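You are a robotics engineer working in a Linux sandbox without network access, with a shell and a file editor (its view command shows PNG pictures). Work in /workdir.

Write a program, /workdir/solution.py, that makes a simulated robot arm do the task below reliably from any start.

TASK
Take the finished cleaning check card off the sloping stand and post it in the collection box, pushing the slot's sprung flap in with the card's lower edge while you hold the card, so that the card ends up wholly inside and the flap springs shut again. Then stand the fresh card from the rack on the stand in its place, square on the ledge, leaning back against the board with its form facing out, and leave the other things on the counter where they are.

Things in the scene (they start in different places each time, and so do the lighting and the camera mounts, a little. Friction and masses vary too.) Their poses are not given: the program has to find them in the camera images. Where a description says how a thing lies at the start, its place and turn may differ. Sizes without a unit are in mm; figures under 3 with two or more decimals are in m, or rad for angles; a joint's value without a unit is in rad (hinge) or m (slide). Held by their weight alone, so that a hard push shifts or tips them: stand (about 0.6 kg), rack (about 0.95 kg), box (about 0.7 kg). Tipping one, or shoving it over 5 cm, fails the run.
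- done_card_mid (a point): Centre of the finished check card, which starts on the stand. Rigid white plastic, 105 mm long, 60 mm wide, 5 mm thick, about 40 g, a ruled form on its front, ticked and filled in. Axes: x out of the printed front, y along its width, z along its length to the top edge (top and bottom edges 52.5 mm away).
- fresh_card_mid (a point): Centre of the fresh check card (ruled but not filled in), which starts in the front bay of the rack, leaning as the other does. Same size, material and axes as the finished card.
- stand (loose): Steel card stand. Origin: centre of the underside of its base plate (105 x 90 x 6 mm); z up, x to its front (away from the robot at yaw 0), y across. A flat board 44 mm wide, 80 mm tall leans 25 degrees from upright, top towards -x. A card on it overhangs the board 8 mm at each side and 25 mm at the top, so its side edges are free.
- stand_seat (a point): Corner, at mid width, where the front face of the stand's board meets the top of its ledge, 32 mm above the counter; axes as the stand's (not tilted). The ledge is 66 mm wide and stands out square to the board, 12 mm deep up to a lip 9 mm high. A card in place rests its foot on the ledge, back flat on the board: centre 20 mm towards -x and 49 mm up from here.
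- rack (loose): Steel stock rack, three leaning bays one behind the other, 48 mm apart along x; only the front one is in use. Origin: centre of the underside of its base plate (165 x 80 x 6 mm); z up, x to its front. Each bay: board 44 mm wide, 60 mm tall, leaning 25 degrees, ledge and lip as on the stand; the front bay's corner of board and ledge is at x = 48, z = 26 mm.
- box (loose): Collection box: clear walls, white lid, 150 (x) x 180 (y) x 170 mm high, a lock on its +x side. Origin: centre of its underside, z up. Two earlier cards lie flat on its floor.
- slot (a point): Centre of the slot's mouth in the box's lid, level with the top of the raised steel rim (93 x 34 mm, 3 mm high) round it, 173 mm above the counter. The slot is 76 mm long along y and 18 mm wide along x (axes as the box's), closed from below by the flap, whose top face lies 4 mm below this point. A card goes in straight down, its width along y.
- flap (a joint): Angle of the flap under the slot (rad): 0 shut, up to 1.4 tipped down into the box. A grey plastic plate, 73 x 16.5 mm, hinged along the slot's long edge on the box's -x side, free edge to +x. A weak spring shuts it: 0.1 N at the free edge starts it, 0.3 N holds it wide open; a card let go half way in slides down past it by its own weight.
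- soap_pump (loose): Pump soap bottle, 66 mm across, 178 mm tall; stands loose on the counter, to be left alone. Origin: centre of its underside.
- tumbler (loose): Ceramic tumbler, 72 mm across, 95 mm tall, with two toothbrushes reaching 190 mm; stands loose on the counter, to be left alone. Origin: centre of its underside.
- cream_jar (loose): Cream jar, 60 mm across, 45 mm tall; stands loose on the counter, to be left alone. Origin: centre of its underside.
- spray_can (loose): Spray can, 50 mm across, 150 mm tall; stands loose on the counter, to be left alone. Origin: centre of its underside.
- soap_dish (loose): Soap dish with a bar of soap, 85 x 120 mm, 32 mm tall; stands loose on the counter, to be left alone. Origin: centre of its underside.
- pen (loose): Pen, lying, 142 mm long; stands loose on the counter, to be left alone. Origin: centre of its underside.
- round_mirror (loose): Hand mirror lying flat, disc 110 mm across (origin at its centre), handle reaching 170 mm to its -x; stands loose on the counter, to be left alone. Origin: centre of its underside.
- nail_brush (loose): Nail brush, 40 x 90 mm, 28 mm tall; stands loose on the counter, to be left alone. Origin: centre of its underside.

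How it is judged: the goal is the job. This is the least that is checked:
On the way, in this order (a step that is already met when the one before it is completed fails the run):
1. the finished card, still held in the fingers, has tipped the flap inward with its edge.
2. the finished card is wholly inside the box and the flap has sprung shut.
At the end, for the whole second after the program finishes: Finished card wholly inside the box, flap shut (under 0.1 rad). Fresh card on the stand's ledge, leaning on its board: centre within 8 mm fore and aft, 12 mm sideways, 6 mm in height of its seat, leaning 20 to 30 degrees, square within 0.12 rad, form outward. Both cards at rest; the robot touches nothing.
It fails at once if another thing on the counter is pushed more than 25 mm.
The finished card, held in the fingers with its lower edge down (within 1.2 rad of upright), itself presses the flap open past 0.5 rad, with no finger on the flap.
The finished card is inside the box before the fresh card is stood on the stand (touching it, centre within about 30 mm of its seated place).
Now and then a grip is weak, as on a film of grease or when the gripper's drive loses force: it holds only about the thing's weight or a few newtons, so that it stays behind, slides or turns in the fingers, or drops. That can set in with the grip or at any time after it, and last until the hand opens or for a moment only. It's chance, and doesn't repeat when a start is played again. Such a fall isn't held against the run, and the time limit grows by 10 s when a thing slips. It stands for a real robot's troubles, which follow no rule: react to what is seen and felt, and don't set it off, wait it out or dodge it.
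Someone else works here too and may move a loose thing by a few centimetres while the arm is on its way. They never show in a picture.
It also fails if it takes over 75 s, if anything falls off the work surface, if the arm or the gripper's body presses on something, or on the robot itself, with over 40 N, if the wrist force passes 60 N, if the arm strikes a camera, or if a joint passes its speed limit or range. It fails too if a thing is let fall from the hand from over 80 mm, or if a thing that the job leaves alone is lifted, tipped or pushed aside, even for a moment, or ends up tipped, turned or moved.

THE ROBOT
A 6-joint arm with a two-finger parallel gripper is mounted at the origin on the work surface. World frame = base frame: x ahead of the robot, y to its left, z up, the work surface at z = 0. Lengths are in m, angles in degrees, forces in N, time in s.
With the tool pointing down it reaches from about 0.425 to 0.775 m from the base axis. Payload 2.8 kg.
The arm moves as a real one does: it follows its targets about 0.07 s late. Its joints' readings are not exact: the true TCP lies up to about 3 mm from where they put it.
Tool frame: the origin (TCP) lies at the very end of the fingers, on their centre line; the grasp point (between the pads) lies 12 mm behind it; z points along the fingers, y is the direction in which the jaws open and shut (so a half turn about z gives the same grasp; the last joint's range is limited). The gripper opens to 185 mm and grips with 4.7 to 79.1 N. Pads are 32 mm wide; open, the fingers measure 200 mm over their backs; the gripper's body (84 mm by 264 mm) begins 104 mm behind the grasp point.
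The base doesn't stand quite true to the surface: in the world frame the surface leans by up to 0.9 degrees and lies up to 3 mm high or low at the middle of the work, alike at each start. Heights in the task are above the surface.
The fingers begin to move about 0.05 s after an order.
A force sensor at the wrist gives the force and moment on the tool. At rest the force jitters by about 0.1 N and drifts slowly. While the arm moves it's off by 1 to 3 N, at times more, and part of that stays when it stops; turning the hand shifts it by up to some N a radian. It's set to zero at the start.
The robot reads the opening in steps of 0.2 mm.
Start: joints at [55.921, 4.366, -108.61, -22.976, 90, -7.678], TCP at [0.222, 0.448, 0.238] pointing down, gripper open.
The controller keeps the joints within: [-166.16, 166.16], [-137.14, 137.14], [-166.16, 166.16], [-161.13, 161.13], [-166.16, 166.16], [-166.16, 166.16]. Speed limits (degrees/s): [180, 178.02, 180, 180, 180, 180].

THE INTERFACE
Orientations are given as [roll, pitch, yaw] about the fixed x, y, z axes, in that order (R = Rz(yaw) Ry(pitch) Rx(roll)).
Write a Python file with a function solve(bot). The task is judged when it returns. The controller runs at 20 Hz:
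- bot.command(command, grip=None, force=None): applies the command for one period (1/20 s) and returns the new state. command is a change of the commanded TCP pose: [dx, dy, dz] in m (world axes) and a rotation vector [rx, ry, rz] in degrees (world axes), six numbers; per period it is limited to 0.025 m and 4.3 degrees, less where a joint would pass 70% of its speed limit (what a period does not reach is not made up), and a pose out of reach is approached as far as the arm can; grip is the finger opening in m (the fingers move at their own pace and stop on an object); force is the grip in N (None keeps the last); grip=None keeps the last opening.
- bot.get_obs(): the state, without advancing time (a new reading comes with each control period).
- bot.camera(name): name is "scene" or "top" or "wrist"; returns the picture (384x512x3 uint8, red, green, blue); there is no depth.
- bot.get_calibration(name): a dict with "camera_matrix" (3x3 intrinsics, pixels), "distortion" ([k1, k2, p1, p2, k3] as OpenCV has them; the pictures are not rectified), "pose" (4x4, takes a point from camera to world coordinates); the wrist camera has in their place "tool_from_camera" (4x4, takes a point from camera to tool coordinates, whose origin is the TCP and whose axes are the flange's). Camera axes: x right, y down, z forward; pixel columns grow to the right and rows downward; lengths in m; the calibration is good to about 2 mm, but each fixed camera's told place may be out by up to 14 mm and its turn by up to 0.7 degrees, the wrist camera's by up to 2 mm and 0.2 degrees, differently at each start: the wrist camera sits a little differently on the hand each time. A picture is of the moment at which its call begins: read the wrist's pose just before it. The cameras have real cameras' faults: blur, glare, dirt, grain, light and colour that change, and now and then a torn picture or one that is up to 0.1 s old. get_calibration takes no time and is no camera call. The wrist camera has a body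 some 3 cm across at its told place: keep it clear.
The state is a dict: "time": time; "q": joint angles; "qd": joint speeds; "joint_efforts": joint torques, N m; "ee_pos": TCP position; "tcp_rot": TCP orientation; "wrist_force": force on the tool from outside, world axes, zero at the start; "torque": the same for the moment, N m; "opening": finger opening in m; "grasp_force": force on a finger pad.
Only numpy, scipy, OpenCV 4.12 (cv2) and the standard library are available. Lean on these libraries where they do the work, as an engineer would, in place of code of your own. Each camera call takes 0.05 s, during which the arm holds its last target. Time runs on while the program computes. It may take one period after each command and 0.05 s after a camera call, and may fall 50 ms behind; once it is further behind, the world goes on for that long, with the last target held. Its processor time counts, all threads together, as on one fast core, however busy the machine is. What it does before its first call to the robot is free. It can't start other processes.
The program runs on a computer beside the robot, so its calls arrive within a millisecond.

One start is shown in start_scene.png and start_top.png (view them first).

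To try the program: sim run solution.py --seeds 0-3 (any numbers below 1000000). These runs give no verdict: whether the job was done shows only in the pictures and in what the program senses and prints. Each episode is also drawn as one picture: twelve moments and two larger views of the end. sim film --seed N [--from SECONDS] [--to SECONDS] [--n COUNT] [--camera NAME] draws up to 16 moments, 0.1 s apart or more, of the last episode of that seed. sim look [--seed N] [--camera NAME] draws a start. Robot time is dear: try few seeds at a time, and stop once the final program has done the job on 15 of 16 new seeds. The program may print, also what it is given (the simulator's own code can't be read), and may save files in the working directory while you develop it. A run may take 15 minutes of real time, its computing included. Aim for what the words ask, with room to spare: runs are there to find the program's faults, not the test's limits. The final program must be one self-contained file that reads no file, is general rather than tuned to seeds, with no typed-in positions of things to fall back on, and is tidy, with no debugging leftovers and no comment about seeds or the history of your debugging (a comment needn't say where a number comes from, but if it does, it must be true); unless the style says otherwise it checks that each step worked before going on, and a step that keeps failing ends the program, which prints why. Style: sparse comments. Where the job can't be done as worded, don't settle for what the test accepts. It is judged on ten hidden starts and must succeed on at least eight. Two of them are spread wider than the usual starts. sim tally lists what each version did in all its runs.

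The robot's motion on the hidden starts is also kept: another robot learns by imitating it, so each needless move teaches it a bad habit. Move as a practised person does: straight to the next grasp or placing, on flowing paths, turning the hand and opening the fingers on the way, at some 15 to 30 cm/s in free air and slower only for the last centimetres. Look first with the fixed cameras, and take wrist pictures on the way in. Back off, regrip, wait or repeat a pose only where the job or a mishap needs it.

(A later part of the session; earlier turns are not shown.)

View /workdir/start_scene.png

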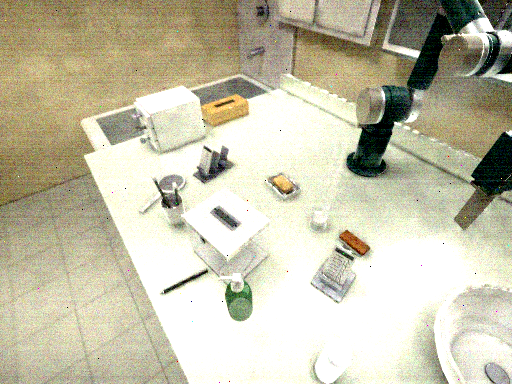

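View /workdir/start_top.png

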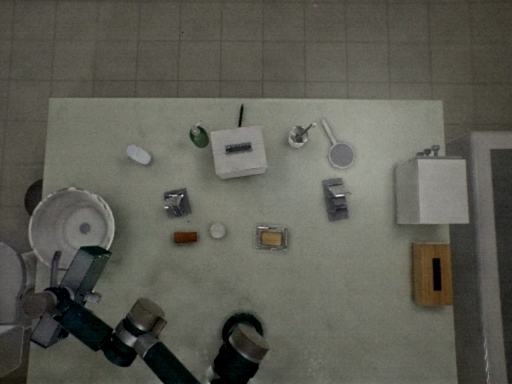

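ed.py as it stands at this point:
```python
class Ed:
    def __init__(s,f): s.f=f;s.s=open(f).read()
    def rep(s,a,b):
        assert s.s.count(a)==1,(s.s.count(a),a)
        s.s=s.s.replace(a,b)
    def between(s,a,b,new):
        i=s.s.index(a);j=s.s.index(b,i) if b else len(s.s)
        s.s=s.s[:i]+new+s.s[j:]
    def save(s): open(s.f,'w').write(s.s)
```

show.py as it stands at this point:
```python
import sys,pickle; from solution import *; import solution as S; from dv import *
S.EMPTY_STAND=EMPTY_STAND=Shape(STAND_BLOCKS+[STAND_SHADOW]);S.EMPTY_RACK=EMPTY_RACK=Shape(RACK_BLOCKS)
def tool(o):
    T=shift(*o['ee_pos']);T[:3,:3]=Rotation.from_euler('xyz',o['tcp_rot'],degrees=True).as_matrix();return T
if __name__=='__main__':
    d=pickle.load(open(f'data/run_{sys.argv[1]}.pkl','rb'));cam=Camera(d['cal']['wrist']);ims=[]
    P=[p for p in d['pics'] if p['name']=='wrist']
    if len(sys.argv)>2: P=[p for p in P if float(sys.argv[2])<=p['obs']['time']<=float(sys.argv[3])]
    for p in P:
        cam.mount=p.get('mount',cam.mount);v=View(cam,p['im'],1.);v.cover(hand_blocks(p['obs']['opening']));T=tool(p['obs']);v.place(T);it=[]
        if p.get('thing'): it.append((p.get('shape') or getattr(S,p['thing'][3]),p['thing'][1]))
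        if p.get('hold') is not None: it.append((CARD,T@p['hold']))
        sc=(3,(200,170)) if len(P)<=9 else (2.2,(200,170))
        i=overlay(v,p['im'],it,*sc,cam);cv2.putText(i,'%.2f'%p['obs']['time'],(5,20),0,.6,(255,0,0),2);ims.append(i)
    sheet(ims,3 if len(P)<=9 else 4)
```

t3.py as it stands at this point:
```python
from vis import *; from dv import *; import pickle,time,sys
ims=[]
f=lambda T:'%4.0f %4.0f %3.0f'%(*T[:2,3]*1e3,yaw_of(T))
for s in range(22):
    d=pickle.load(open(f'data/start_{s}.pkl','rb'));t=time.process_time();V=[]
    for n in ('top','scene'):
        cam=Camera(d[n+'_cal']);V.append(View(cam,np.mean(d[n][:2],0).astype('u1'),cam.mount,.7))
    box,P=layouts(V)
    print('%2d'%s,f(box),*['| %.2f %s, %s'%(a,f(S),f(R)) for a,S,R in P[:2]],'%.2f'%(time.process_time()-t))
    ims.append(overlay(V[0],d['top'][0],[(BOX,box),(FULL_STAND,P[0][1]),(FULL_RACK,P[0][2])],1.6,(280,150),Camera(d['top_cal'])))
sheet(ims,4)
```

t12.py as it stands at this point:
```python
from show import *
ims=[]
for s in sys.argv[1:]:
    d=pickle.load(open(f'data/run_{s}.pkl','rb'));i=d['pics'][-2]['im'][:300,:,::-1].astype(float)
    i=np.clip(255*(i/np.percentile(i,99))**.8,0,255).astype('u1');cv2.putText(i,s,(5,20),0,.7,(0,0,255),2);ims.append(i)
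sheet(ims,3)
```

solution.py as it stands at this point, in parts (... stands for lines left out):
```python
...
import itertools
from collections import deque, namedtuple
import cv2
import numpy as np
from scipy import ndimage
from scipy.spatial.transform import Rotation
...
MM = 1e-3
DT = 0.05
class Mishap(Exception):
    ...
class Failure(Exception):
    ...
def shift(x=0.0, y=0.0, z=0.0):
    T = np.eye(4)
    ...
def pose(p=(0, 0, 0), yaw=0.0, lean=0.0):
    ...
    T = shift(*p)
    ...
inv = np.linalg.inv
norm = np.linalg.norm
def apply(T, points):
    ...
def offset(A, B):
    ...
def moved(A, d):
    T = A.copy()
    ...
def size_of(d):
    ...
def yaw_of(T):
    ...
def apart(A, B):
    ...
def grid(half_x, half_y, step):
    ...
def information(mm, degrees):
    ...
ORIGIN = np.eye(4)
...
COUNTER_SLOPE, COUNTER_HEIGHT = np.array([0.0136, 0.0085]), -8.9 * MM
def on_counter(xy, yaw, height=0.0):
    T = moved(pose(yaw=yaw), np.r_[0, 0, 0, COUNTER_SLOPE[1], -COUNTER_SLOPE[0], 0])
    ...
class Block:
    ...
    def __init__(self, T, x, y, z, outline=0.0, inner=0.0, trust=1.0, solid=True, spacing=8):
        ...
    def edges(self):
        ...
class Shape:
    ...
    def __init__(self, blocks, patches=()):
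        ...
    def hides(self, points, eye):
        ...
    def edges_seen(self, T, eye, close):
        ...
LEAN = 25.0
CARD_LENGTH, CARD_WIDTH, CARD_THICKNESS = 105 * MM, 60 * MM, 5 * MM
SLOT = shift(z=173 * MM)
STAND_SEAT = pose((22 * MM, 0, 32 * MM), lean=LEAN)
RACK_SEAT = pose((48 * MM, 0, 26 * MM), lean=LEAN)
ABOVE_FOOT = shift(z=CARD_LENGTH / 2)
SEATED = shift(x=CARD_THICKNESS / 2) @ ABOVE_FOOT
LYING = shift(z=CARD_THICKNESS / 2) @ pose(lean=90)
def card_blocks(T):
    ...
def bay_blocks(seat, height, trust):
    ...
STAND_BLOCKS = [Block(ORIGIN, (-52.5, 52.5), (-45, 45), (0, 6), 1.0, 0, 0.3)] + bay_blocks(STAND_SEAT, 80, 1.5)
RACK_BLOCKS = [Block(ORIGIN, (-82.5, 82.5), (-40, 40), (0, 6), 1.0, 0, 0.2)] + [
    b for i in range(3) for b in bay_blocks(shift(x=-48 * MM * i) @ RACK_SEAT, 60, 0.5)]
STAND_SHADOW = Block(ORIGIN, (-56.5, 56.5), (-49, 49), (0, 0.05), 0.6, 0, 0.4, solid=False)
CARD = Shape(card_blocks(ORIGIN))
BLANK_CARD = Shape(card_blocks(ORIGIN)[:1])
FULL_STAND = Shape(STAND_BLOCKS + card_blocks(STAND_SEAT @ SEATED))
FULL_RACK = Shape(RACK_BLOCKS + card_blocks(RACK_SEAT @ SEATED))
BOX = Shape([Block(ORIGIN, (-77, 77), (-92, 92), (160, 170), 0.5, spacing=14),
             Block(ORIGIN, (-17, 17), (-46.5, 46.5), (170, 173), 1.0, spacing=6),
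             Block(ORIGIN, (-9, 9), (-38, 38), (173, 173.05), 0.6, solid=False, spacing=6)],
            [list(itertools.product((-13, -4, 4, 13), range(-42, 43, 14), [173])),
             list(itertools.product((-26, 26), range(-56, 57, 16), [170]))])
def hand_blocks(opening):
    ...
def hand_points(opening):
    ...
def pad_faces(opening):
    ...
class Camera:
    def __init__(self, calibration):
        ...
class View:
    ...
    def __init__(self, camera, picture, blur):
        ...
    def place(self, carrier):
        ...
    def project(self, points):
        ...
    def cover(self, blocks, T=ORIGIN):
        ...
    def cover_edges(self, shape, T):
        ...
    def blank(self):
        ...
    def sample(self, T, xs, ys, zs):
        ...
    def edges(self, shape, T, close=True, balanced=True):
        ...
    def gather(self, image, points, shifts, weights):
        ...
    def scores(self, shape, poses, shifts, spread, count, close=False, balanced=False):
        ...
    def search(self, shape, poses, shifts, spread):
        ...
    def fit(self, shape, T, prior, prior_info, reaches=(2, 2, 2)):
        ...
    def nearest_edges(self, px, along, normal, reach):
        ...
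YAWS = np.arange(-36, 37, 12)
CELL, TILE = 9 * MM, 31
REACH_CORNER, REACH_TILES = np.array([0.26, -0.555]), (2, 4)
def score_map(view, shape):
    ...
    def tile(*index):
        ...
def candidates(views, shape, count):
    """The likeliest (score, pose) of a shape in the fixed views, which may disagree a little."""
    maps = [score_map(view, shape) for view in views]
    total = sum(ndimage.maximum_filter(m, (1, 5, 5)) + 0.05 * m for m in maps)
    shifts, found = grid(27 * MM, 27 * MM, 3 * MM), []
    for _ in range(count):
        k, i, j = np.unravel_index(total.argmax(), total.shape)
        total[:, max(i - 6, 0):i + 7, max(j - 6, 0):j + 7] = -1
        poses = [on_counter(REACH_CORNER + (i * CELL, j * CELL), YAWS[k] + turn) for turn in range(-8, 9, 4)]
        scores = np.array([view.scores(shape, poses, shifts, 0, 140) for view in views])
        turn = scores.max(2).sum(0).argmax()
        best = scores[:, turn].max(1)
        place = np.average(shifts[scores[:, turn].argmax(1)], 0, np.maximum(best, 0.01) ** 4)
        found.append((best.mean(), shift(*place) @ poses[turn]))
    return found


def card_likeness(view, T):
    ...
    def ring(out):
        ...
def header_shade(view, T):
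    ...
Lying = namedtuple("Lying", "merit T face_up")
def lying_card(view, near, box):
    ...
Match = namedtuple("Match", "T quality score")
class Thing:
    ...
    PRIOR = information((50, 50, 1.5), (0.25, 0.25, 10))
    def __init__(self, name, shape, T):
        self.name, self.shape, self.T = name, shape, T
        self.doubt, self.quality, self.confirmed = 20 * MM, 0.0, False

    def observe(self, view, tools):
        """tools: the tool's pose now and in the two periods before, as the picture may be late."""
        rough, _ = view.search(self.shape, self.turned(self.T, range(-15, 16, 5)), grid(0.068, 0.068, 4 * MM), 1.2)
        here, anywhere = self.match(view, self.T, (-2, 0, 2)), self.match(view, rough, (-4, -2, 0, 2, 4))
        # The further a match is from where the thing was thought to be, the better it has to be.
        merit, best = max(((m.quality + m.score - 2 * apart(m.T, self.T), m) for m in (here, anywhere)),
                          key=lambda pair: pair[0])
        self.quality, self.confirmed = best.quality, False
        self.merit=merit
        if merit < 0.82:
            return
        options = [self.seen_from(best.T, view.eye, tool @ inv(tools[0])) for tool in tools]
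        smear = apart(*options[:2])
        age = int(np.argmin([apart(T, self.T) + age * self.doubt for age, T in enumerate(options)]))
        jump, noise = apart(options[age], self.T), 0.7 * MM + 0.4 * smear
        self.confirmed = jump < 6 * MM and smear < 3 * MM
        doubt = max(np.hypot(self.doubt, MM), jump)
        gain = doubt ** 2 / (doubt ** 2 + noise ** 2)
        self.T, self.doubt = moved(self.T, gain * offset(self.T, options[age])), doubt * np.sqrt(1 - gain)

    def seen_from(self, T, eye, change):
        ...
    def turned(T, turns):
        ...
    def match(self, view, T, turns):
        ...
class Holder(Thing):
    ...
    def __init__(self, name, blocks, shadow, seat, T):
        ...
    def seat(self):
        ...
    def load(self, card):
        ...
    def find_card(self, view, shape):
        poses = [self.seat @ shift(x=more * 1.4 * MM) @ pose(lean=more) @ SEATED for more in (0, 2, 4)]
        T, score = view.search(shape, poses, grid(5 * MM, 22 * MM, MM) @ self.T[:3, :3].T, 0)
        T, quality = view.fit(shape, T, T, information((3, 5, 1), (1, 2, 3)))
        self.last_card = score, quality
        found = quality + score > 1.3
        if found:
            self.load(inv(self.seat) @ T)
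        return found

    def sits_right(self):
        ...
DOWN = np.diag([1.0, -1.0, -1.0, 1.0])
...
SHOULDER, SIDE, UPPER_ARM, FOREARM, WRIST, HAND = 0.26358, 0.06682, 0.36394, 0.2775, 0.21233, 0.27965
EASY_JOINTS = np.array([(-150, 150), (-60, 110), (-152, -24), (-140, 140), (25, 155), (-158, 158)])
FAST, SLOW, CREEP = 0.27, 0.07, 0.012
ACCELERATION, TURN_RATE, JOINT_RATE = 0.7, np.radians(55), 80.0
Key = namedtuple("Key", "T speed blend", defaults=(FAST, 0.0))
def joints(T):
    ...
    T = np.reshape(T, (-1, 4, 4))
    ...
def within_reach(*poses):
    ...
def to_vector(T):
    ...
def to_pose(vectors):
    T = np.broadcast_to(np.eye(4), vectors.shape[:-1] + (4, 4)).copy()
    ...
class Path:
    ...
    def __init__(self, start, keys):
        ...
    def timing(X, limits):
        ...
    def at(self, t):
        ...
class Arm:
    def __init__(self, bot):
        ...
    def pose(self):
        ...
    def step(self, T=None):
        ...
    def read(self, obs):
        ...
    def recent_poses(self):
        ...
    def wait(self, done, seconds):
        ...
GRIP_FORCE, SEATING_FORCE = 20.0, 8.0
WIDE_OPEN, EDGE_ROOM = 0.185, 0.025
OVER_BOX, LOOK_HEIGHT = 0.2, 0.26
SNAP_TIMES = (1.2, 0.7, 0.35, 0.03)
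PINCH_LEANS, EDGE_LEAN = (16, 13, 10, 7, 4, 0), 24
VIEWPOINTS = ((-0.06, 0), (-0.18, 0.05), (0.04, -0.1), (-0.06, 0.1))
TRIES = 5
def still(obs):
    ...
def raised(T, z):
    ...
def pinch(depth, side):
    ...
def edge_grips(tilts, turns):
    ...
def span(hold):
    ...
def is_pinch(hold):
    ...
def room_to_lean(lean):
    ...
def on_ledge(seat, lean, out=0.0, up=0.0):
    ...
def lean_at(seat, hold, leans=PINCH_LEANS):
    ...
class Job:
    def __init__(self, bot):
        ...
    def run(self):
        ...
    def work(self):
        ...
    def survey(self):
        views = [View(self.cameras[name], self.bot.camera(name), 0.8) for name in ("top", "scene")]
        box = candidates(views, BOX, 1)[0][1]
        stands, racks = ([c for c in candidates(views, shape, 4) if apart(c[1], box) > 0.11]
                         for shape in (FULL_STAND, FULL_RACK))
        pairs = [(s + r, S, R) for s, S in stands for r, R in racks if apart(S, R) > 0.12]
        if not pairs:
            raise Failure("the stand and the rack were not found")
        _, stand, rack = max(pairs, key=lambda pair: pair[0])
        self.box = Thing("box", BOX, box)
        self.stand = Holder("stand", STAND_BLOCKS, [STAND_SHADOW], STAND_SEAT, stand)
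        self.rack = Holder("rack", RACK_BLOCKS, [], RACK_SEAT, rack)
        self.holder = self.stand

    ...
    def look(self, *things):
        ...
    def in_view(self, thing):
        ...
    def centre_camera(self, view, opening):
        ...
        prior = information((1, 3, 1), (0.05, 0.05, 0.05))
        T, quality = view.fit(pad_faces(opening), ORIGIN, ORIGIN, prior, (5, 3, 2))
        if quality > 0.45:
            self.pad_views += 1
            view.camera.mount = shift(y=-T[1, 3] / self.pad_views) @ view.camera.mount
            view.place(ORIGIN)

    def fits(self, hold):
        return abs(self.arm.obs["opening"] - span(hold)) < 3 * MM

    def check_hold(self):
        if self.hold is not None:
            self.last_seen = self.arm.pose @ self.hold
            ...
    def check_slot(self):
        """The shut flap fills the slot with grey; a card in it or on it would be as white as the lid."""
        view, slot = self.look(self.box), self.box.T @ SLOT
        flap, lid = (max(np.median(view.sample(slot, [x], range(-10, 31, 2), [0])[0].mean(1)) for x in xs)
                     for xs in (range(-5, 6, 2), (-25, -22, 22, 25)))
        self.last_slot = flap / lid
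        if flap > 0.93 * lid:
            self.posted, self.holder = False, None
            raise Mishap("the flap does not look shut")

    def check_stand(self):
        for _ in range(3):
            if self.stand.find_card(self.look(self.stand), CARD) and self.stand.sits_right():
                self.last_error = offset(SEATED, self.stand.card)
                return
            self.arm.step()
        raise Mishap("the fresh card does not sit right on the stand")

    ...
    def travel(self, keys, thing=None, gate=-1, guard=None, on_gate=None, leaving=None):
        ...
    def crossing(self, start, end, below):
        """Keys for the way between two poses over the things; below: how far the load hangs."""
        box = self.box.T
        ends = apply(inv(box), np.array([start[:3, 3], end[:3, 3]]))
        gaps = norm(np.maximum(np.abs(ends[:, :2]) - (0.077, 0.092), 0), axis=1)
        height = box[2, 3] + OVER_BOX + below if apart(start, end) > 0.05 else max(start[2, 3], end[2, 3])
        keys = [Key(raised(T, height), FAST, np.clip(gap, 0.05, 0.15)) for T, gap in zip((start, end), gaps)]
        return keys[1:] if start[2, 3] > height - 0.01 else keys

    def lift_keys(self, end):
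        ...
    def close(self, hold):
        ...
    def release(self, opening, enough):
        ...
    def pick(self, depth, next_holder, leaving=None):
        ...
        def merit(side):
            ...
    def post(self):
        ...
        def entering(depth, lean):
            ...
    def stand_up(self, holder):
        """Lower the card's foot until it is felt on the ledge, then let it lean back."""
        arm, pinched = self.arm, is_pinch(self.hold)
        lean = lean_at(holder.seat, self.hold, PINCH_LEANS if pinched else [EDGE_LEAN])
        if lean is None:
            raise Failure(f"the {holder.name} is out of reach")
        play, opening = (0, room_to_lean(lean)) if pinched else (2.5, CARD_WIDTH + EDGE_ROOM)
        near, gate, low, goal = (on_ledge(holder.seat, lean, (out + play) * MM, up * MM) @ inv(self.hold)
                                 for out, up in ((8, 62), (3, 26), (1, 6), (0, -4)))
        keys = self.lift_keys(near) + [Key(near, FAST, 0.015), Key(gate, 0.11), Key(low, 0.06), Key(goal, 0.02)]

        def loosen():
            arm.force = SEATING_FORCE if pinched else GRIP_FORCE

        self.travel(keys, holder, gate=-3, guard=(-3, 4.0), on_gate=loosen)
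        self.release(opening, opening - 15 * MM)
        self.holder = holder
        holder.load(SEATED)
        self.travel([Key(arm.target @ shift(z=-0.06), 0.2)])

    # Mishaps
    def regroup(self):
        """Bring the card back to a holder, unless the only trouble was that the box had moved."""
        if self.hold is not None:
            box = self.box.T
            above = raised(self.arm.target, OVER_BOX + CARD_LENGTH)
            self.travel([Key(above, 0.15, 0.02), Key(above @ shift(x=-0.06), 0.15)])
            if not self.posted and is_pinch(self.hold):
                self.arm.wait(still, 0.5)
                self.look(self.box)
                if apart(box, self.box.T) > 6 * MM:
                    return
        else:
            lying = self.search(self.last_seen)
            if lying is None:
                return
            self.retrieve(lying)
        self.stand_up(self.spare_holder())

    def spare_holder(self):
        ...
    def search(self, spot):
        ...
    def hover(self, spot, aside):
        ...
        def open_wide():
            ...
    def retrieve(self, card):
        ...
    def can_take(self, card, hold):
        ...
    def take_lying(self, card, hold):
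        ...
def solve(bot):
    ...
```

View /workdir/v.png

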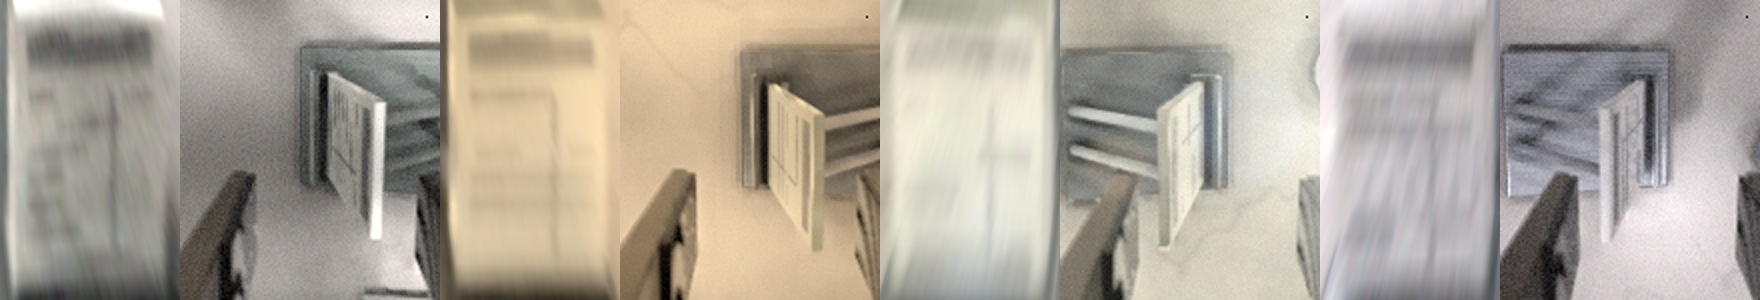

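```bash
cd /workdir && cat > e11.py <<'E'
from ed import Ed
e=Ed('solution.py')
e.rep('''        self.travel(keys, holder, gate=-3, guard=(-3, 4.0), on_gate=loosen)
''','''        touched = self.travel(keys, holder, gate=-3, guard=(-3, 4.0), on_gate=loosen)
        foot = inv(holder.seat) @ arm.pose @ self.hold @ inv(ABOVE_FOOT)
        if (not touched or foot[2, 3] > 5 * MM) and self.has_moved(holder):
            raise Mishap(f"the {holder.name} is not where it was")
''')
e.rep('''    def fits(self, hold):''','''    def has_moved(self, thing):
        before = thing.T
        self.look(thing)
        return apart(before, thing.T) > 6 * MM

    def fits(self, hold):''')
e.between("            box = self.box.T\n            above","        else:\n            lying",'''            self.arm.force = GRIP_FORCE
            above = raised(self.arm.target, OVER_BOX + CARD_LENGTH)
            self.travel([Key(above, 0.15, 0.02), Key(above @ shift(x=-0.06), 0.15)])
            self.arm.wait(still, 0.5)
            if not self.posted and is_pinch(self.hold) and self.has_moved(self.box):
                return
''')
for a in ("        self.last_card = score, quality\n","        self.last_slot = flap / lid\n","                self.last_error = offset(SEATED, self.stand.card)\n","        self.merit=merit\n"): e.rep(a,"")
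e.rep("self.doubt, self.quality, self.confirmed = 20 * MM, 0.0, False","self.doubt, self.confirmed = 20 * MM, False")
e.save()
E
python3 e11.py; cat > t20.py <<'E'
from show import *
import os
class B:
    def __init__(s,d): s.d=d
    def get_obs(s): return dict(time=0,ee_pos=np.zeros(3),tcp_rot=np.zeros(3))
    def get_calibration(s,n): return s.d.get(n+'_cal',s.d['top_cal'])
    def camera(s,n): return s.d[n][s.k]
for s in range(22):
    d=pickle.load(open(f'data/start_{s}.pkl','rb'));out=[];R=[]
    for k in range(min(3,len(d['top']))):
        b=B(d);b.k=k;j=Job(b);j.survey();R.append([t.T for t in(j.box,j.stand,j.rack)])
    ref=R[0]
    if os.path.exists(f'data/run_{s}.pkl') and s:
        P=pickle.load(open(f'data/run_{s}.pkl','rb'))['pics']
        ref=[([p['thing'][1] for p in P if p.get('thing') and p['thing'][0]==n]+[None])[:4] for n in('box','stand','rack')]
        ref=[[x for x in r if x is not None][-1] if len(r)>1 else R[0][i] for i,r in enumerate(ref)]
    print(s,*[' '.join('%3.0f/%2.0f'%(apart(a,b)*1e3,abs(yaw_of(a)-yaw_of(b))) for a,b in zip(r,ref)) for r in R],sep=' | ')
E
python3 t20.py; sim tally | tail -6; sed -n 395,470p solution.py
```

```text
0 |   0/ 0   0/ 0   0/ 0 |   0/ 0   1/ 0   0/ 0 |   0/ 0   1/ 0   1/ 0
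1 |  21/ 0  23/ 1  11/ 1 |  21/ 0  23/ 1  11/ 1 |  21/ 0  23/ 1  11/ 1
2 |  15/ 0 768/25  10/ 3 |  15/ 0 607/ 5 203/23
3 |  27/ 1   6/ 3   2/ 0 |  27/ 1   5/ 3   2/ 0
4 |  11/ 0  12/ 2  13/ 2 |  11/ 0  11/ 2  13/ 2
5 |   3/ 1   2/ 2   2/ 0 |   3/ 1   2/ 2   2/ 0
6 |   7/ 0  13/ 2  16/ 1 |   7/ 0  13/ 2  15/ 1
7 |   8/ 0   9/ 0   9/ 2 |   8/ 0   9/ 0   9/ 2
8 |   6/ 0   4/ 1  10/ 1 |   6/ 0   4/ 1  10/ 1
9 |  13/ 0   7/ 0  11/ 1 |  11/ 0   7/ 0  11/ 1
10 |   8/ 2  15/ 2   7/ 2 |   9/ 2  16/ 2   7/ 2
11 |   7/ 2 868/29   0/ 0 |  13/ 2  13/ 1   0/ 0
12 |  11/ 2  15/ 0   9/ 1 |  11/ 2  15/ 0   9/ 1
13 |   8/ 1  13/ 5   0/ 0 |   8/ 1  13/ 5   0/ 0
14 |  19/ 2  21/ 3  15/ 5 |  19/ 2  21/ 3  15/ 5
15 |  10/ 2   8/ 2  19/ 3 |  10/ 2   8/ 2  19/ 3
16 |  24/ 1   7/ 2   3/ 1 |  24/ 1   7/ 2   4/ 1
17 |  17/ 0  14/ 2  11/ 3 |  17/ 0  14/ 2  11/ 3
18 |  14/ 0   7/ 2  22/ 1 |  13/ 0   6/ 2  21/ 1
19 |   2/ 0  10/ 0   0/ 0 |   2/ 0  10/ 0   0/ 0
20 |  27/ 0   8/ 2   3/ 1 |  27/ 0   8/ 2   3/ 1
21 |   0/ 0   0/ 0   0/ 0 |   0/ 0   0/ 0   0/ 0
version 6, dev.py: 2 runs, on seeds 1-2; peak wrist force 6 N, highest fall 42 mm, largest shift of a thing to be left alone 0 mm
version 7, dev.py: 2 runs, on seeds 1-2; peak wrist force 7 N, highest fall 44 mm, largest shift of a thing to be left alone 0 mm
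version 8, dev.py: 8 runs, on seeds 3-10; peak wrist force 10 N, highest fall 54 mm, largest shift of a thing to be left alone 0 mm
version 9, dev.py: 10 runs, on seeds 11-20; peak wrist force 19 N, highest fall 292 mm, largest shift of a thing to be left alone 3 mm
version 10, dev.py: 10 runs, on seeds 12,16-18,22-24; peak wrist force 19 N, highest fall 303 mm, largest shift of a thing to be left alone 2 mm
The program as it stands hasn't run.
def card_likeness(view, T):
    """From 0 to 1: an even margin, darker surroundings and a face of the margin's colour."""
    def ring(out):
        sides = view.sample(T, [2.5], (-30 - out, 30 + out), np.linspace(-46, 46, 12))
        ends = view.sample(T, [2.5], np.linspace(-24, 24, 12), (-52.5 - out, 52.5 + out))
        return [np.concatenate(pair) for pair in zip(sides, ends)]

    margin, seen = ring(-3)
    if seen.mean() < 0.6:
        return 0.0
    white = np.median(margin[seen], 0)
    even = np.abs(np.log(margin / white)).max(1) < 0.2
    around = np.min([ring(out)[0].mean(1) for out in (1, 2, 3, 4.5)], 0)
    stands_out = np.where(ring(0)[1], margin.mean(1) > 1.04 * around, 0.4)
    face, face_seen = view.sample(T, [2.5], range(-24, 25, 6), range(-30, 31, 5))
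    tint = np.log(face / white)
    plain = (np.ptp(tint, axis=1) < 0.12) & (np.abs(tint.mean(1) + 0.1) < 0.25) | ~face_seen
    return even[seen].mean() * stands_out.mean() * plain.mean()


def header_shade(view, T):
    """The brightness of the form's dark header against the rest of the card."""
    (header, seen), (rest, _) = (view.sample(T, [2.5], range(-20, 21, 4), zs) for zs in ((39, 41, 43), range(-30, 31, 3)))
    return np.median(header[seen].mean(1)) / np.median(rest.mean(1)) if seen.mean() > 0.5 else 1.0


Lying = namedtuple("Lying", "merit T face_up")


def lying_card(view, near, box):
    """The likeliest card lying on the counter or on the lid; its x is taken to point up."""
    view.cover_edges(BOX, box)
    found = []
    for height, centre, half in ((0, near, 0.24), (SLOT[2, 3], box, 0.09)):
        shifts = grid(half, half, 3 * MM)
        over_box = (np.abs(apply(inv(box), centre[:3, 3] + shifts)[:, :2]) < (0.09, 0.105)).all(1)
        shifts = shifts[over_box == (height > 0)]
        poses = [on_counter(centre[:2, 3], yaw, height) for yaw in range(0, 180, 6)]
        scores = view.scores(BLANK_CARD, [T @ LYING for T in poses], shifts, 1.0, 50)
        for _ in range(5):
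            i, j = np.unravel_index(scores.argmax(), scores.shape)
            scores[:, norm(shifts - shifts[j], axis=1) < 0.015] = -1
            rough = shift(*shifts[j]) @ poses[i]
            for shape, yaw in ((BLANK_CARD, 0), (CARD, 0), (CARD, 180)):
                turned = [rough @ pose(yaw=yaw + turn) @ LYING for turn in range(-4, 5, 2)]
                T, _ = view.search(shape, turned, grid(20 * MM, 5 * MM, MM) @ rough[:3, :3].T, 0)
                T, quality = view.fit(shape, T, T, information((20, 20, 4), (3, 3, 10)), (4, 3, 2, 2))
                merit = quality * card_likeness(view, T)
                if shape is BLANK_CARD or header_shade(view, T) < 0.75:
                    found.append(Lying(merit * (1.3 if shape is CARD else 1), T, shape is CARD))
    return max(found, key=lambda f: f.merit)


Match = namedtuple("Match", "T quality score")


class Thing:
    """Something standing on the counter, followed in the wrist pictures."""

    PRIOR = information((50, 50, 1.5), (0.25, 0.25, 10))

    def __init__(self, name, shape, T):
        self.name, self.shape, self.T = name, shape, T
        self.doubt, self.confirmed = 20 * MM, False

    def observe(self, view, tools):
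        """tools: the tool's pose now and in the two periods before, as the picture may be late."""
        rough, _ = view.search(self.shape, self.turned(self.T, range(-15, 16, 5)), grid(0.068, 0.068, 4 * MM), 1.2)
        here, anywhere = self.match(view, self.T, (-2, 0, 2)), self.match(view, rough, (-4, -2, 0, 2, 4))
        # The further a match is from where the thing was thought to be, the better it has to be.
        merit, best = max(((m.quality + m.score - 2 * apart(m.T, self.T), m) for m in (here, anywhere)),
                          key=lambda pair: pair[0])
        self.quality, self.confirmed = best.quality, False
        if merit < 0.82:
            return
        options = [self.seen_from(best.T, view.eye, tool @ inv(tools[0])) for tool in tools]
```

```bash
cd /workdir && cat > t21.py <<'E'
from show import *
np.set_printoptions(precision=2,suppress=True,linewidth=220)
ims=[]
for s,k in ((2,0),(2,1),(11,0)):
    d=pickle.load(open(f'data/start_{s}.pkl','rb'));C=[Camera(d[n+'_cal']) for n in('top','scene')]
    V=[View(c,d[n][k],.8) for c,n in zip(C,('top','scene'))]
    st=pickle.load(open(f'data/run_{s}.pkl','rb'))['pics'];true=[p['thing'][1] for p in st if p.get('thing') and p['thing'][0]=='stand'][-1]
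    cs=candidates(V,FULL_STAND,8);cr=candidates(V,FULL_RACK,4)
    print(s,k,'true',true[:2,3],'noise',[v.noise for v in V]);print(*['%.2f %s'%(a,T[:2,3]) for a,T in cs]);print(*['%.2f %s'%(a,T[:2,3]) for a,T in cr])
    print('true sc',[v.scores(FULL_STAND,[true],grid(.027,.027,.003),0,140).max() for v in V])
    for v,c,n in zip(V,C,('top','scene')):
        ims.append(overlay(v,d[n][k],[(FULL_STAND,true)]+[(FULL_STAND,T) for a,T in cs[:3]],2,(500,260),c))
sheet(ims,2)
E
python3 t21.py; sed -n '/^def score_map/,/^def layouts/p;/^def layouts/,/^class /p' vis.py | head -70
```

View /workdir/v.png

```text
2 0 true [ 0.4 -0.2] noise [0.0332663431763649, 0.017714282497763634]
0.58 [0.45 0.4 ] 0.26 [ 0.78 -0.18] 0.37 [0.4 0.4] 0.29 [0.26 0.55] 0.20 [0.75 0.24] 0.36 [ 0.41 -0.2 ] 0.24 [0.71 0.37] 0.24 [0.37 0.13]
0.57 [0.42 0.4 ] 0.33 [0.38 0.41] 0.22 [0.36 0.46] 0.19 [ 0.77 -0.14]
true sc [np.float32(0.5576408), np.float32(0.10236242)]
2 1 true [ 0.4 -0.2] noise [0.027483539655804634, 0.0177883543074131]
0.57 [0.45 0.4 ] 0.37 [0.4 0.4] 0.25 [ 0.77 -0.18] 0.19 [0.75 0.24] 0.29 [0.27 0.55] 0.24 [0.38 0.47] 0.23 [0.71 0.37] 0.35 [ 0.41 -0.2 ]
0.56 [0.42 0.4 ] 0.32 [0.37 0.41] 0.27 [0.46 0.39] 0.28 [0.27 0.53]
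true sc [np.float32(0.55110514), np.float32(0.102685235)]
11 0 true [0.51 0.42] noise [0.004900118801742792, 0.022738205268979073]
0.57 [ 0.6  -0.19] 0.42 [ 0.55 -0.19] 0.28 [ 0.76 -0.16] 0.33 [ 0.74 -0.42] 0.31 [0.5  0.42] 0.29 [0.45 0.04] 0.28 [ 0.3  -0.09] 0.23 [ 0.67 -0.36]
0.65 [ 0.58 -0.19] 0.35 [ 0.52 -0.19] 0.27 [0.47 0.04] 0.19 [ 0.73 -0.14]
true sc [np.float32(0.011421603), np.float32(0.59875184)]
def score_map(view, shape):
    """Scores over the part of the counter that the arm can reach, by yaw, x and y."""
    half = TILE // 2 * CELL
    shifts = grid(half, half, CELL)

    def tile(i, j):
        centre = AREA_CORNER + (half + i * TILE * CELL, half + j * TILE * CELL, 0)
        poses = [pose(centre, yaw) for yaw in YAWS]
        return view.scores(shape, poses, shifts, 0.9, 60).reshape(-1, TILE, TILE)

    return np.block([[tile(i, j) for j in range(AREA_TILES[1])] for i in range(AREA_TILES[0])])


def candidates(views, shape, count):
    """The likeliest places for a shape, best first: (score, pose)."""
    maps = [score_map(view, shape) for view in views]
    total = sum(ndimage.maximum_filter(m, (1, 5, 5)) + 0.05 * m for m in maps)
    found = []
    for _ in range(count):
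        k, i, j = np.unravel_index(total.argmax(), total.shape)
        total[:, max(i - 6, 0):i + 7, max(j - 6, 0):j + 7] = -1
        rough = AREA_CORNER + (i * CELL, j * CELL, 0)
        poses, shifts = [pose(rough, YAWS[k] + turn) for turn in range(-8, 9, 4)], grid(0.027, 0.027, 0.003)
        scores = np.array([view.scores(shape, poses, shifts, 0, 140) for view in views])
        turn = scores.max(2).sum(0).argmax()
        best = scores[:, turn].max(1)
        weights = np.maximum(best, 0.01) ** 4
        place = np.average(shifts[scores[:, turn].argmax(1)], 0, weights)
        found.append((best.mean(), shift(*place) @ poses[turn]))
    return sorted(found, key=lambda c: -c[0])


def apart(A, B):
    return np.linalg.norm(A[:2, 3] - B[:2, 3])


def layouts(views):
def layouts(views):
    box = candidates(views, BOX, 1)[0][1]
    stands, racks = ([c for c in candidates(views, shape, 4) if apart(c[1], box) > 0.11]
                     for shape in (FULL_STAND, FULL_RACK))
    pairs = [(s + r, S, R) for s, S in stands for r, R in racks if apart(S, R) > 0.12]
    return box, sorted(pairs, key=lambda c: -c[0])
```

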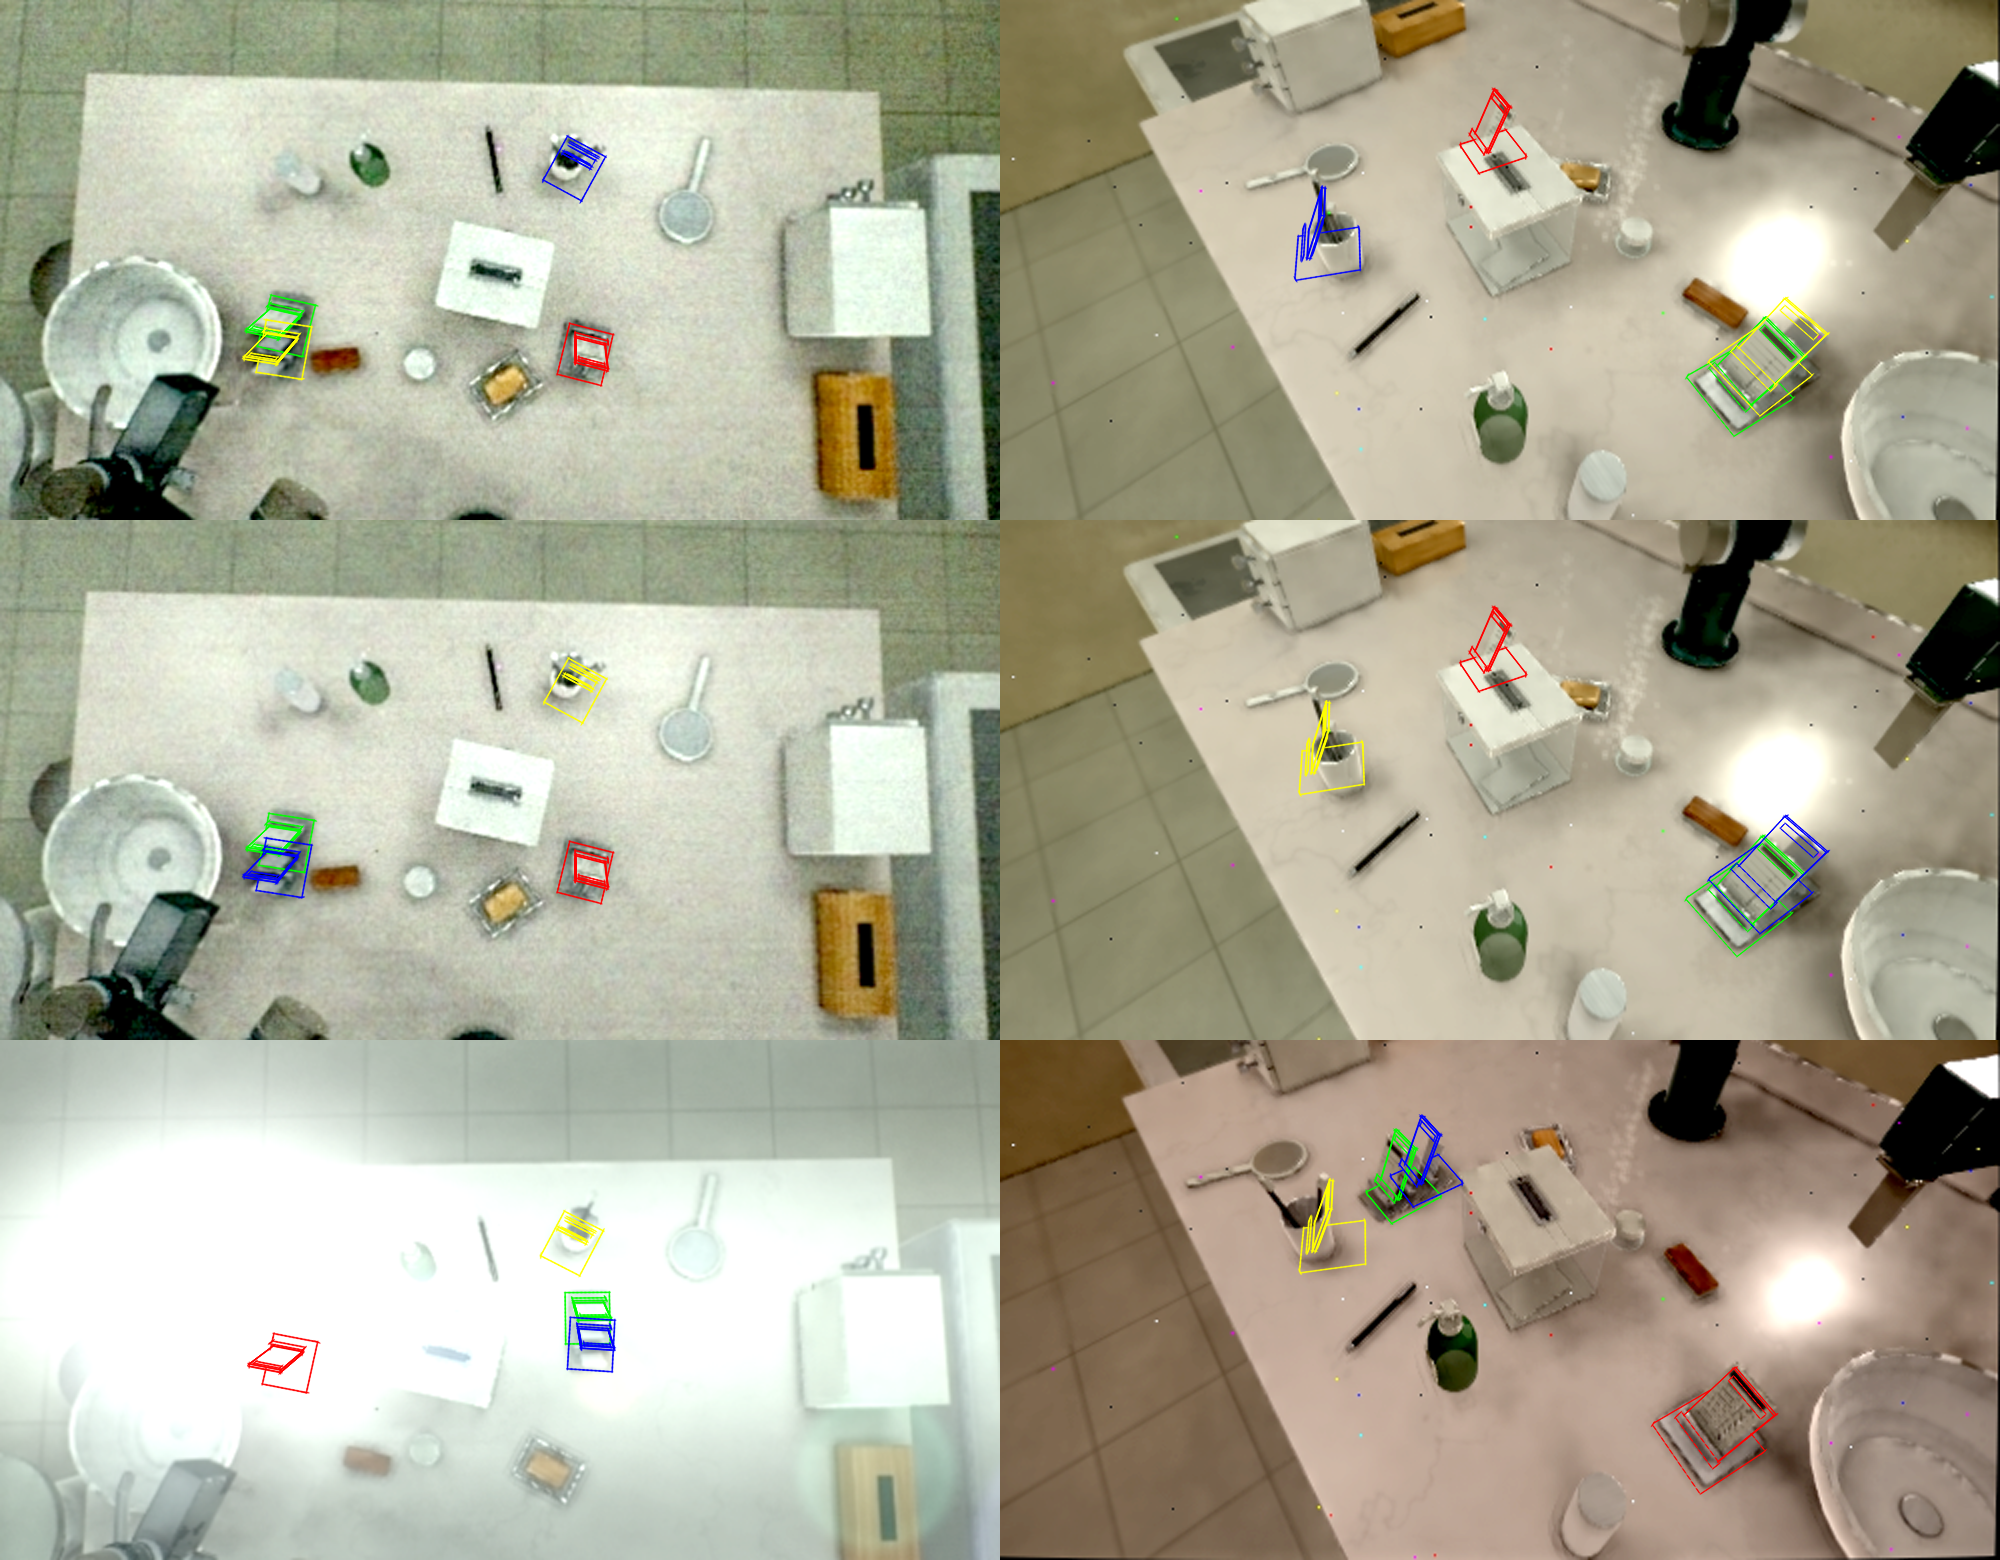

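```bash
cd /workdir && cat > t22.py <<'E'
from show import *
import os,glob,time,multiprocessing as mp
np.set_printoptions(precision=2,suppress=True,linewidth=220)
def load():
    if os.path.exists('data/survey.pkl'): return pickle.load(open('data/survey.pkl','rb'))
    L=[]
    for s in range(25):
        ref=[None]*3;fr=[]
        if os.path.exists(f'data/start_{s}.pkl'):
            d=pickle.load(open(f'data/start_{s}.pkl','rb'));cal={n:d[n+'_cal'] for n in('top','scene')};fr=[{n:d[n][k] for n in cal} for k in range(2)]
        if os.path.exists(f'data/run_{s}.pkl'):
            d=pickle.load(open(f'data/run_{s}.pkl','rb'));P=d['pics'];cal=d['cal'];fr.append({p['name']:p['im'] for p in P[:2]})
            ref=[([None]+[p['thing'][1] for p in P if p.get('thing') and p['thing'][0]==n])[-1] for n in('box','stand','rack')]
        if any(r is None for r in ref):
            V=[View(Camera(cal[n]),fr[1][n],.8) for n in('top','scene')];_,R=pairs(V,4);ref=[a if a is not None else b for a,b in zip(ref,R[0][1])]
        L.append((s,cal,fr,ref))
    pickle.dump(L,open('data/survey.pkl','wb'));return L
def pairs(views,n):
    boxes=candidates(views,BOX,NB);box=max(boxes,key=lambda c:c[0])[1]
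    stands, racks = ([c for c in candidates(views, shape, k) if apart(c[1], box) > 0.11] for shape,k in ((FULL_STAND,n), (FULL_RACK,max(4,n//2))))
    return boxes,sorted([(s + r,(box,S_, R)) for s, S_ in stands for r, R in racks if apart(S_, R) > 0.12],key=lambda p:-p[0])
NB,N,AVG,BL=eval(os.environ.get('Q','1,4,1,.8'))
def one(a):
    (s,cal,fr,ref),mode,k=a;t=time.process_time()
    V=[]
    for n in('top','scene'):
        im=np.mean([fr[(k+i)%len(fr)][n] for i in range(AVG)],0).round().astype('u1') if len(fr)>2 and k<2 or len(fr)==2 else fr[k][n]
        if len(fr)>2 and k<2: im=np.mean([fr[(k+i)%2][n] for i in range(AVG)],0).round().astype('u1')
        if mode==n: im=im*0+128
        V.append(View(Camera(cal[n]),im,BL))
    B,R=pairs(V,N);ok=lambda p:all(apart(a,b)<.05 for a,b in zip(p[1],ref))
    return max([p[0] for p in R if ok(p)]+[0])-max([p[0] for p in R if not ok(p)]+[0]),time.process_time()-t
if __name__=='__main__':
    L=load()
    for mode in('','top','scene'):
        A=[(x,mode,k) for x in L for k in (range(len(x[2])) if not mode else [0])];R=np.array(mp.Pool(4).map(one,A));o=R[:,0].argsort()
        print('without',mode,len(R),'bad',(R[:,0]<=0).sum(),'median %.2f t %.2f'%(np.median(R[:,0]),R[:,1].mean()),*['%d.%d:%.2f'%(A[i][0][0],A[i][2],R[i,0]) for i in o[:9]])
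E
python3 t22.py; cat > e12.py <<'E'
from ed import Ed
e=Ed('solution.py')
e.rep("    total = sum(ndimage.maximum_filter(m, (1, 5, 5)) + 0.05 * m for m in maps)","    total = sum(np.maximum(ndimage.maximum_filter(m, (1, 5, 5)) + 0.05 * m, 0) ** PW for m in maps)")
e.rep("found.append((best.mean(), shift","found.append((norm(best, PW), shift")
e.rep("def candidates(","import os\nPW=eval(os.environ.get('PW','3'))\ndef candidates(")
e.save()
E
python3 e12.py; for c in "3 1,4,1,.8" "3 2,8,1,.8" "2 2,8,1,.8" "3 2,8,2,.8" "3 2,8,2,.7"; do set -- $c; echo $c; PW=$1 Q=$2 python3 t22.py; done
```

```text
without  67 bad 4 median 0.24 t 0.81 11.0:-0.97 2.0:-0.85 2.1:-0.85 2.2:-0.83 22.0:0.15 13.0:0.16 0.1:0.16 9.1:0.16 13.1:0.16
without top 25 bad 4 median 0.09 t 0.82 6.0:-0.60 22.0:-0.53 2.0:-0.44 14.0:-0.31 23.0:0.03 24.0:0.05 21.0:0.05 13.0:0.05 19.0:0.07
without scene 25 bad 2 median 0.08 t 0.89 15.0:-0.61 11.0:-0.56 6.0:0.01 13.0:0.02 23.0:0.03 0.0:0.05 24.0:0.05 19.0:0.06 8.0:0.06
3 1,4,1,.8
without  67 bad 0 median 0.27 t 0.87 2.1:0.14 13.1:0.14 2.0:0.14 23.0:0.15 9.0:0.15 14.1:0.16 13.0:0.16 2.2:0.17 14.0:0.17
without top 25 bad 4 median 0.18 t 0.84 6.0:-1.20 22.0:-1.06 2.0:-0.88 14.0:-0.62 23.0:0.06 24.0:0.10 21.0:0.10 13.0:0.11 19.0:0.14
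without scene 25 bad 2 median 0.15 t 0.85 15.0:-1.22 11.0:-1.11 6.0:0.02 13.0:0.04 23.0:0.06 0.0:0.09 24.0:0.10 19.0:0.12 8.0:0.12
3 2,8,1,.8
without  67 bad 0 median 0.26 t 0.80 11.2:0.14 2.1:0.14 13.1:0.14 2.0:0.14 23.0:0.15 9.0:0.15 14.1:0.16 13.0:0.16 13.2:0.17
without top 25 bad 4 median 0.16 t 0.91 6.0:-1.20 22.0:-1.06 2.0:-0.91 14.0:-0.62 23.0:0.06 24.0:0.10 21.0:0.10 13.0:0.11 19.0:0.14
without scene 25 bad 2 median 0.15 t 0.90 11.0:-1.17 15.0:-0.10 6.0:0.02 13.0:0.04 23.0:0.06 9.0:0.07 0.0:0.09 20.0:0.10 24.0:0.10
2 2,8,1,.8
without  67 bad 0 median 0.32 t 0.86 2.1:0.13 11.0:0.13 2.0:0.13 2.2:0.16 23.0:0.17 11.2:0.17 13.1:0.18 13.2:0.20 13.0:0.20
without top 25 bad 4 median 0.16 t 0.72 6.0:-1.20 22.0:-1.06 2.0:-0.91 14.0:-0.62 23.0:0.06 24.0:0.10 21.0:0.10 13.0:0.11 19.0:0.14
without scene 25 bad 2 median 0.15 t 0.67 11.0:-1.17 15.0:-0.10 6.0:0.02 13.0:0.04 23.0:0.06 9.0:0.07 0.0:0.09 20.0:0.10 24.0:0.10
3 2,8,2,.8
without  67 bad 0 median 0.26 t 0.68 11.2:0.14 23.0:0.15 13.2:0.17 2.2:0.17 2.1:0.18 2.0:0.18 14.1:0.18 14.0:0.18 13.1:0.19
without top 25 bad 3 median 0.18 t 0.76 6.0:-1.28 22.0:-1.06 2.0:-0.91 14.0:0.00 23.0:0.06 24.0:0.10 21.0:0.10 13.0:0.12 16.0:0.14
without scene 25 bad 1 median 0.16 t 0.76 15.0:-0.10 11.0:0.00 6.0:0.02 23.0:0.06 13.0:0.07 0.0:0.09 9.0:0.09 20.0:0.10 24.0:0.10
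3 2,8,2,.7
without  67 bad 0 median 0.27 t 0.77 11.2:0.16 23.0:0.16 14.1:0.17 14.0:0.17 2.0:0.18 2.1:0.18 13.2:0.18 2.2:0.18 15.2:0.20
without top 25 bad 3 median 0.18 t 0.81 6.0:-1.29 22.0:-0.96 2.0:-0.91 14.0:0.01 23.0:0.05 24.0:0.11 21.0:0.11 16.0:0.12 13.0:0.13
without scene 25 bad 1 median 0.17 t 0.82 15.0:-0.10 11.0:0.01 23.0:0.05 13.0:0.07 6.0:0.07 20.0:0.09 9.0:0.10 0.0:0.10 8.0:0.11
```

```bash
cd /workdir && cat > e13.py <<'E'
from ed import Ed
e=Ed('solution.py')
e.between("import os\nPW","def candidates(","")
e.rep(", 0) ** PW for",", 0) ** 3 for");e.rep("norm(best, PW)","norm(best, 3)")
e.rep('''    """The likeliest (score, pose) of a shape in the fixed views, which may disagree a little."""''','''    """The likeliest (score, pose) of a shape in the fixed views. One clear view of it is enough."""''')
e.rep('''def card_likeness(''','''def layout(views):
    """The (score, pose) of the box, the stand and the rack; the last two look much alike."""
    box = max(candidates(views, BOX, 2), key=lambda c: c[0])
    stands, racks = ([c for c in candidates(views, shape, 6) if apart(c[1], box[1]) > 0.11]
                     for shape in (FULL_STAND, FULL_RACK))
    pairs = [(box, s, r) for s in stands for r in racks if apart(s[1], r[1]) > 0.12]
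    return max(pairs, key=lambda found: found[1][0] + found[2][0], default=[(0.0, None)] * 3)


def card_likeness(''')
e.between("        views = [View(self.cameras[name]","        self.box = Thing(",'''        tries = []
        while len(tries) < 4 and not any(weakest > 0.46 for weakest, _ in tries):
            found = layout([View(self.cameras[name], self.bot.camera(name), 0.75) for name in ("top", "scene")])
            tries.append((min(score for score, _ in found), [T for _, T in found]))
        weakest, (box, stand, rack) = max(tries, key=lambda t: t[0])
        if weakest < 0.25:
            raise Failure("the box, the stand and the rack were not all found")
''')
e.save()
E
python3 e13.py; cat > t23.py <<'E'
from t22 import *
def one(a):
    (s,cal,fr,ref),mode,k=a;t=time.process_time()
    F=layout([View(Camera(cal[n]),fr[k][n] if mode!=n else fr[k][n]*0+128,.75) for n in('top','scene')])
    return [f[0] for f in F]+[all(apart(f[1],b)<.05 for f,b in zip(F,ref)),time.process_time()-t]
L=load()
for mode in('','top','scene'):
    A=[(x,mode,k) for x in L for k in (range(len(x[2])) if not mode else [0])];R=np.array(mp.Pool(4).map(one,A));ok=R[:,3]>0
    print(mode,'ok',ok.mean(),'weakest right',np.sort(R[ok,:3].min(1))[:12],'wrong',R[~ok,:3],R[:,4].mean())
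E
python3 t23.py
```

```text
 ok 1.0 weakest right [0.56 0.57 0.58 0.58 0.58 0.59 0.59 0.59 0.59 0.61 0.61 0.61] wrong [] 0.741072291
top ok 0.84 weakest right [0.41 0.41 0.44 0.44 0.5  0.5  0.54 0.55 0.56 0.58 0.59 0.6 ] wrong [[0.88 0.37 0.54]
 [0.4  0.52 0.68]
 [0.55 0.33 0.28]
 [0.44 0.52 0.56]] 0.8025953567599999
scene ok 0.92 weakest right [0.31 0.45 0.5  0.52 0.52 0.53 0.54 0.55 0.56 0.56 0.57 0.57] wrong [[0.48 0.41 0.71]
 [0.97 0.55 0.68]] 0.73827819076
```

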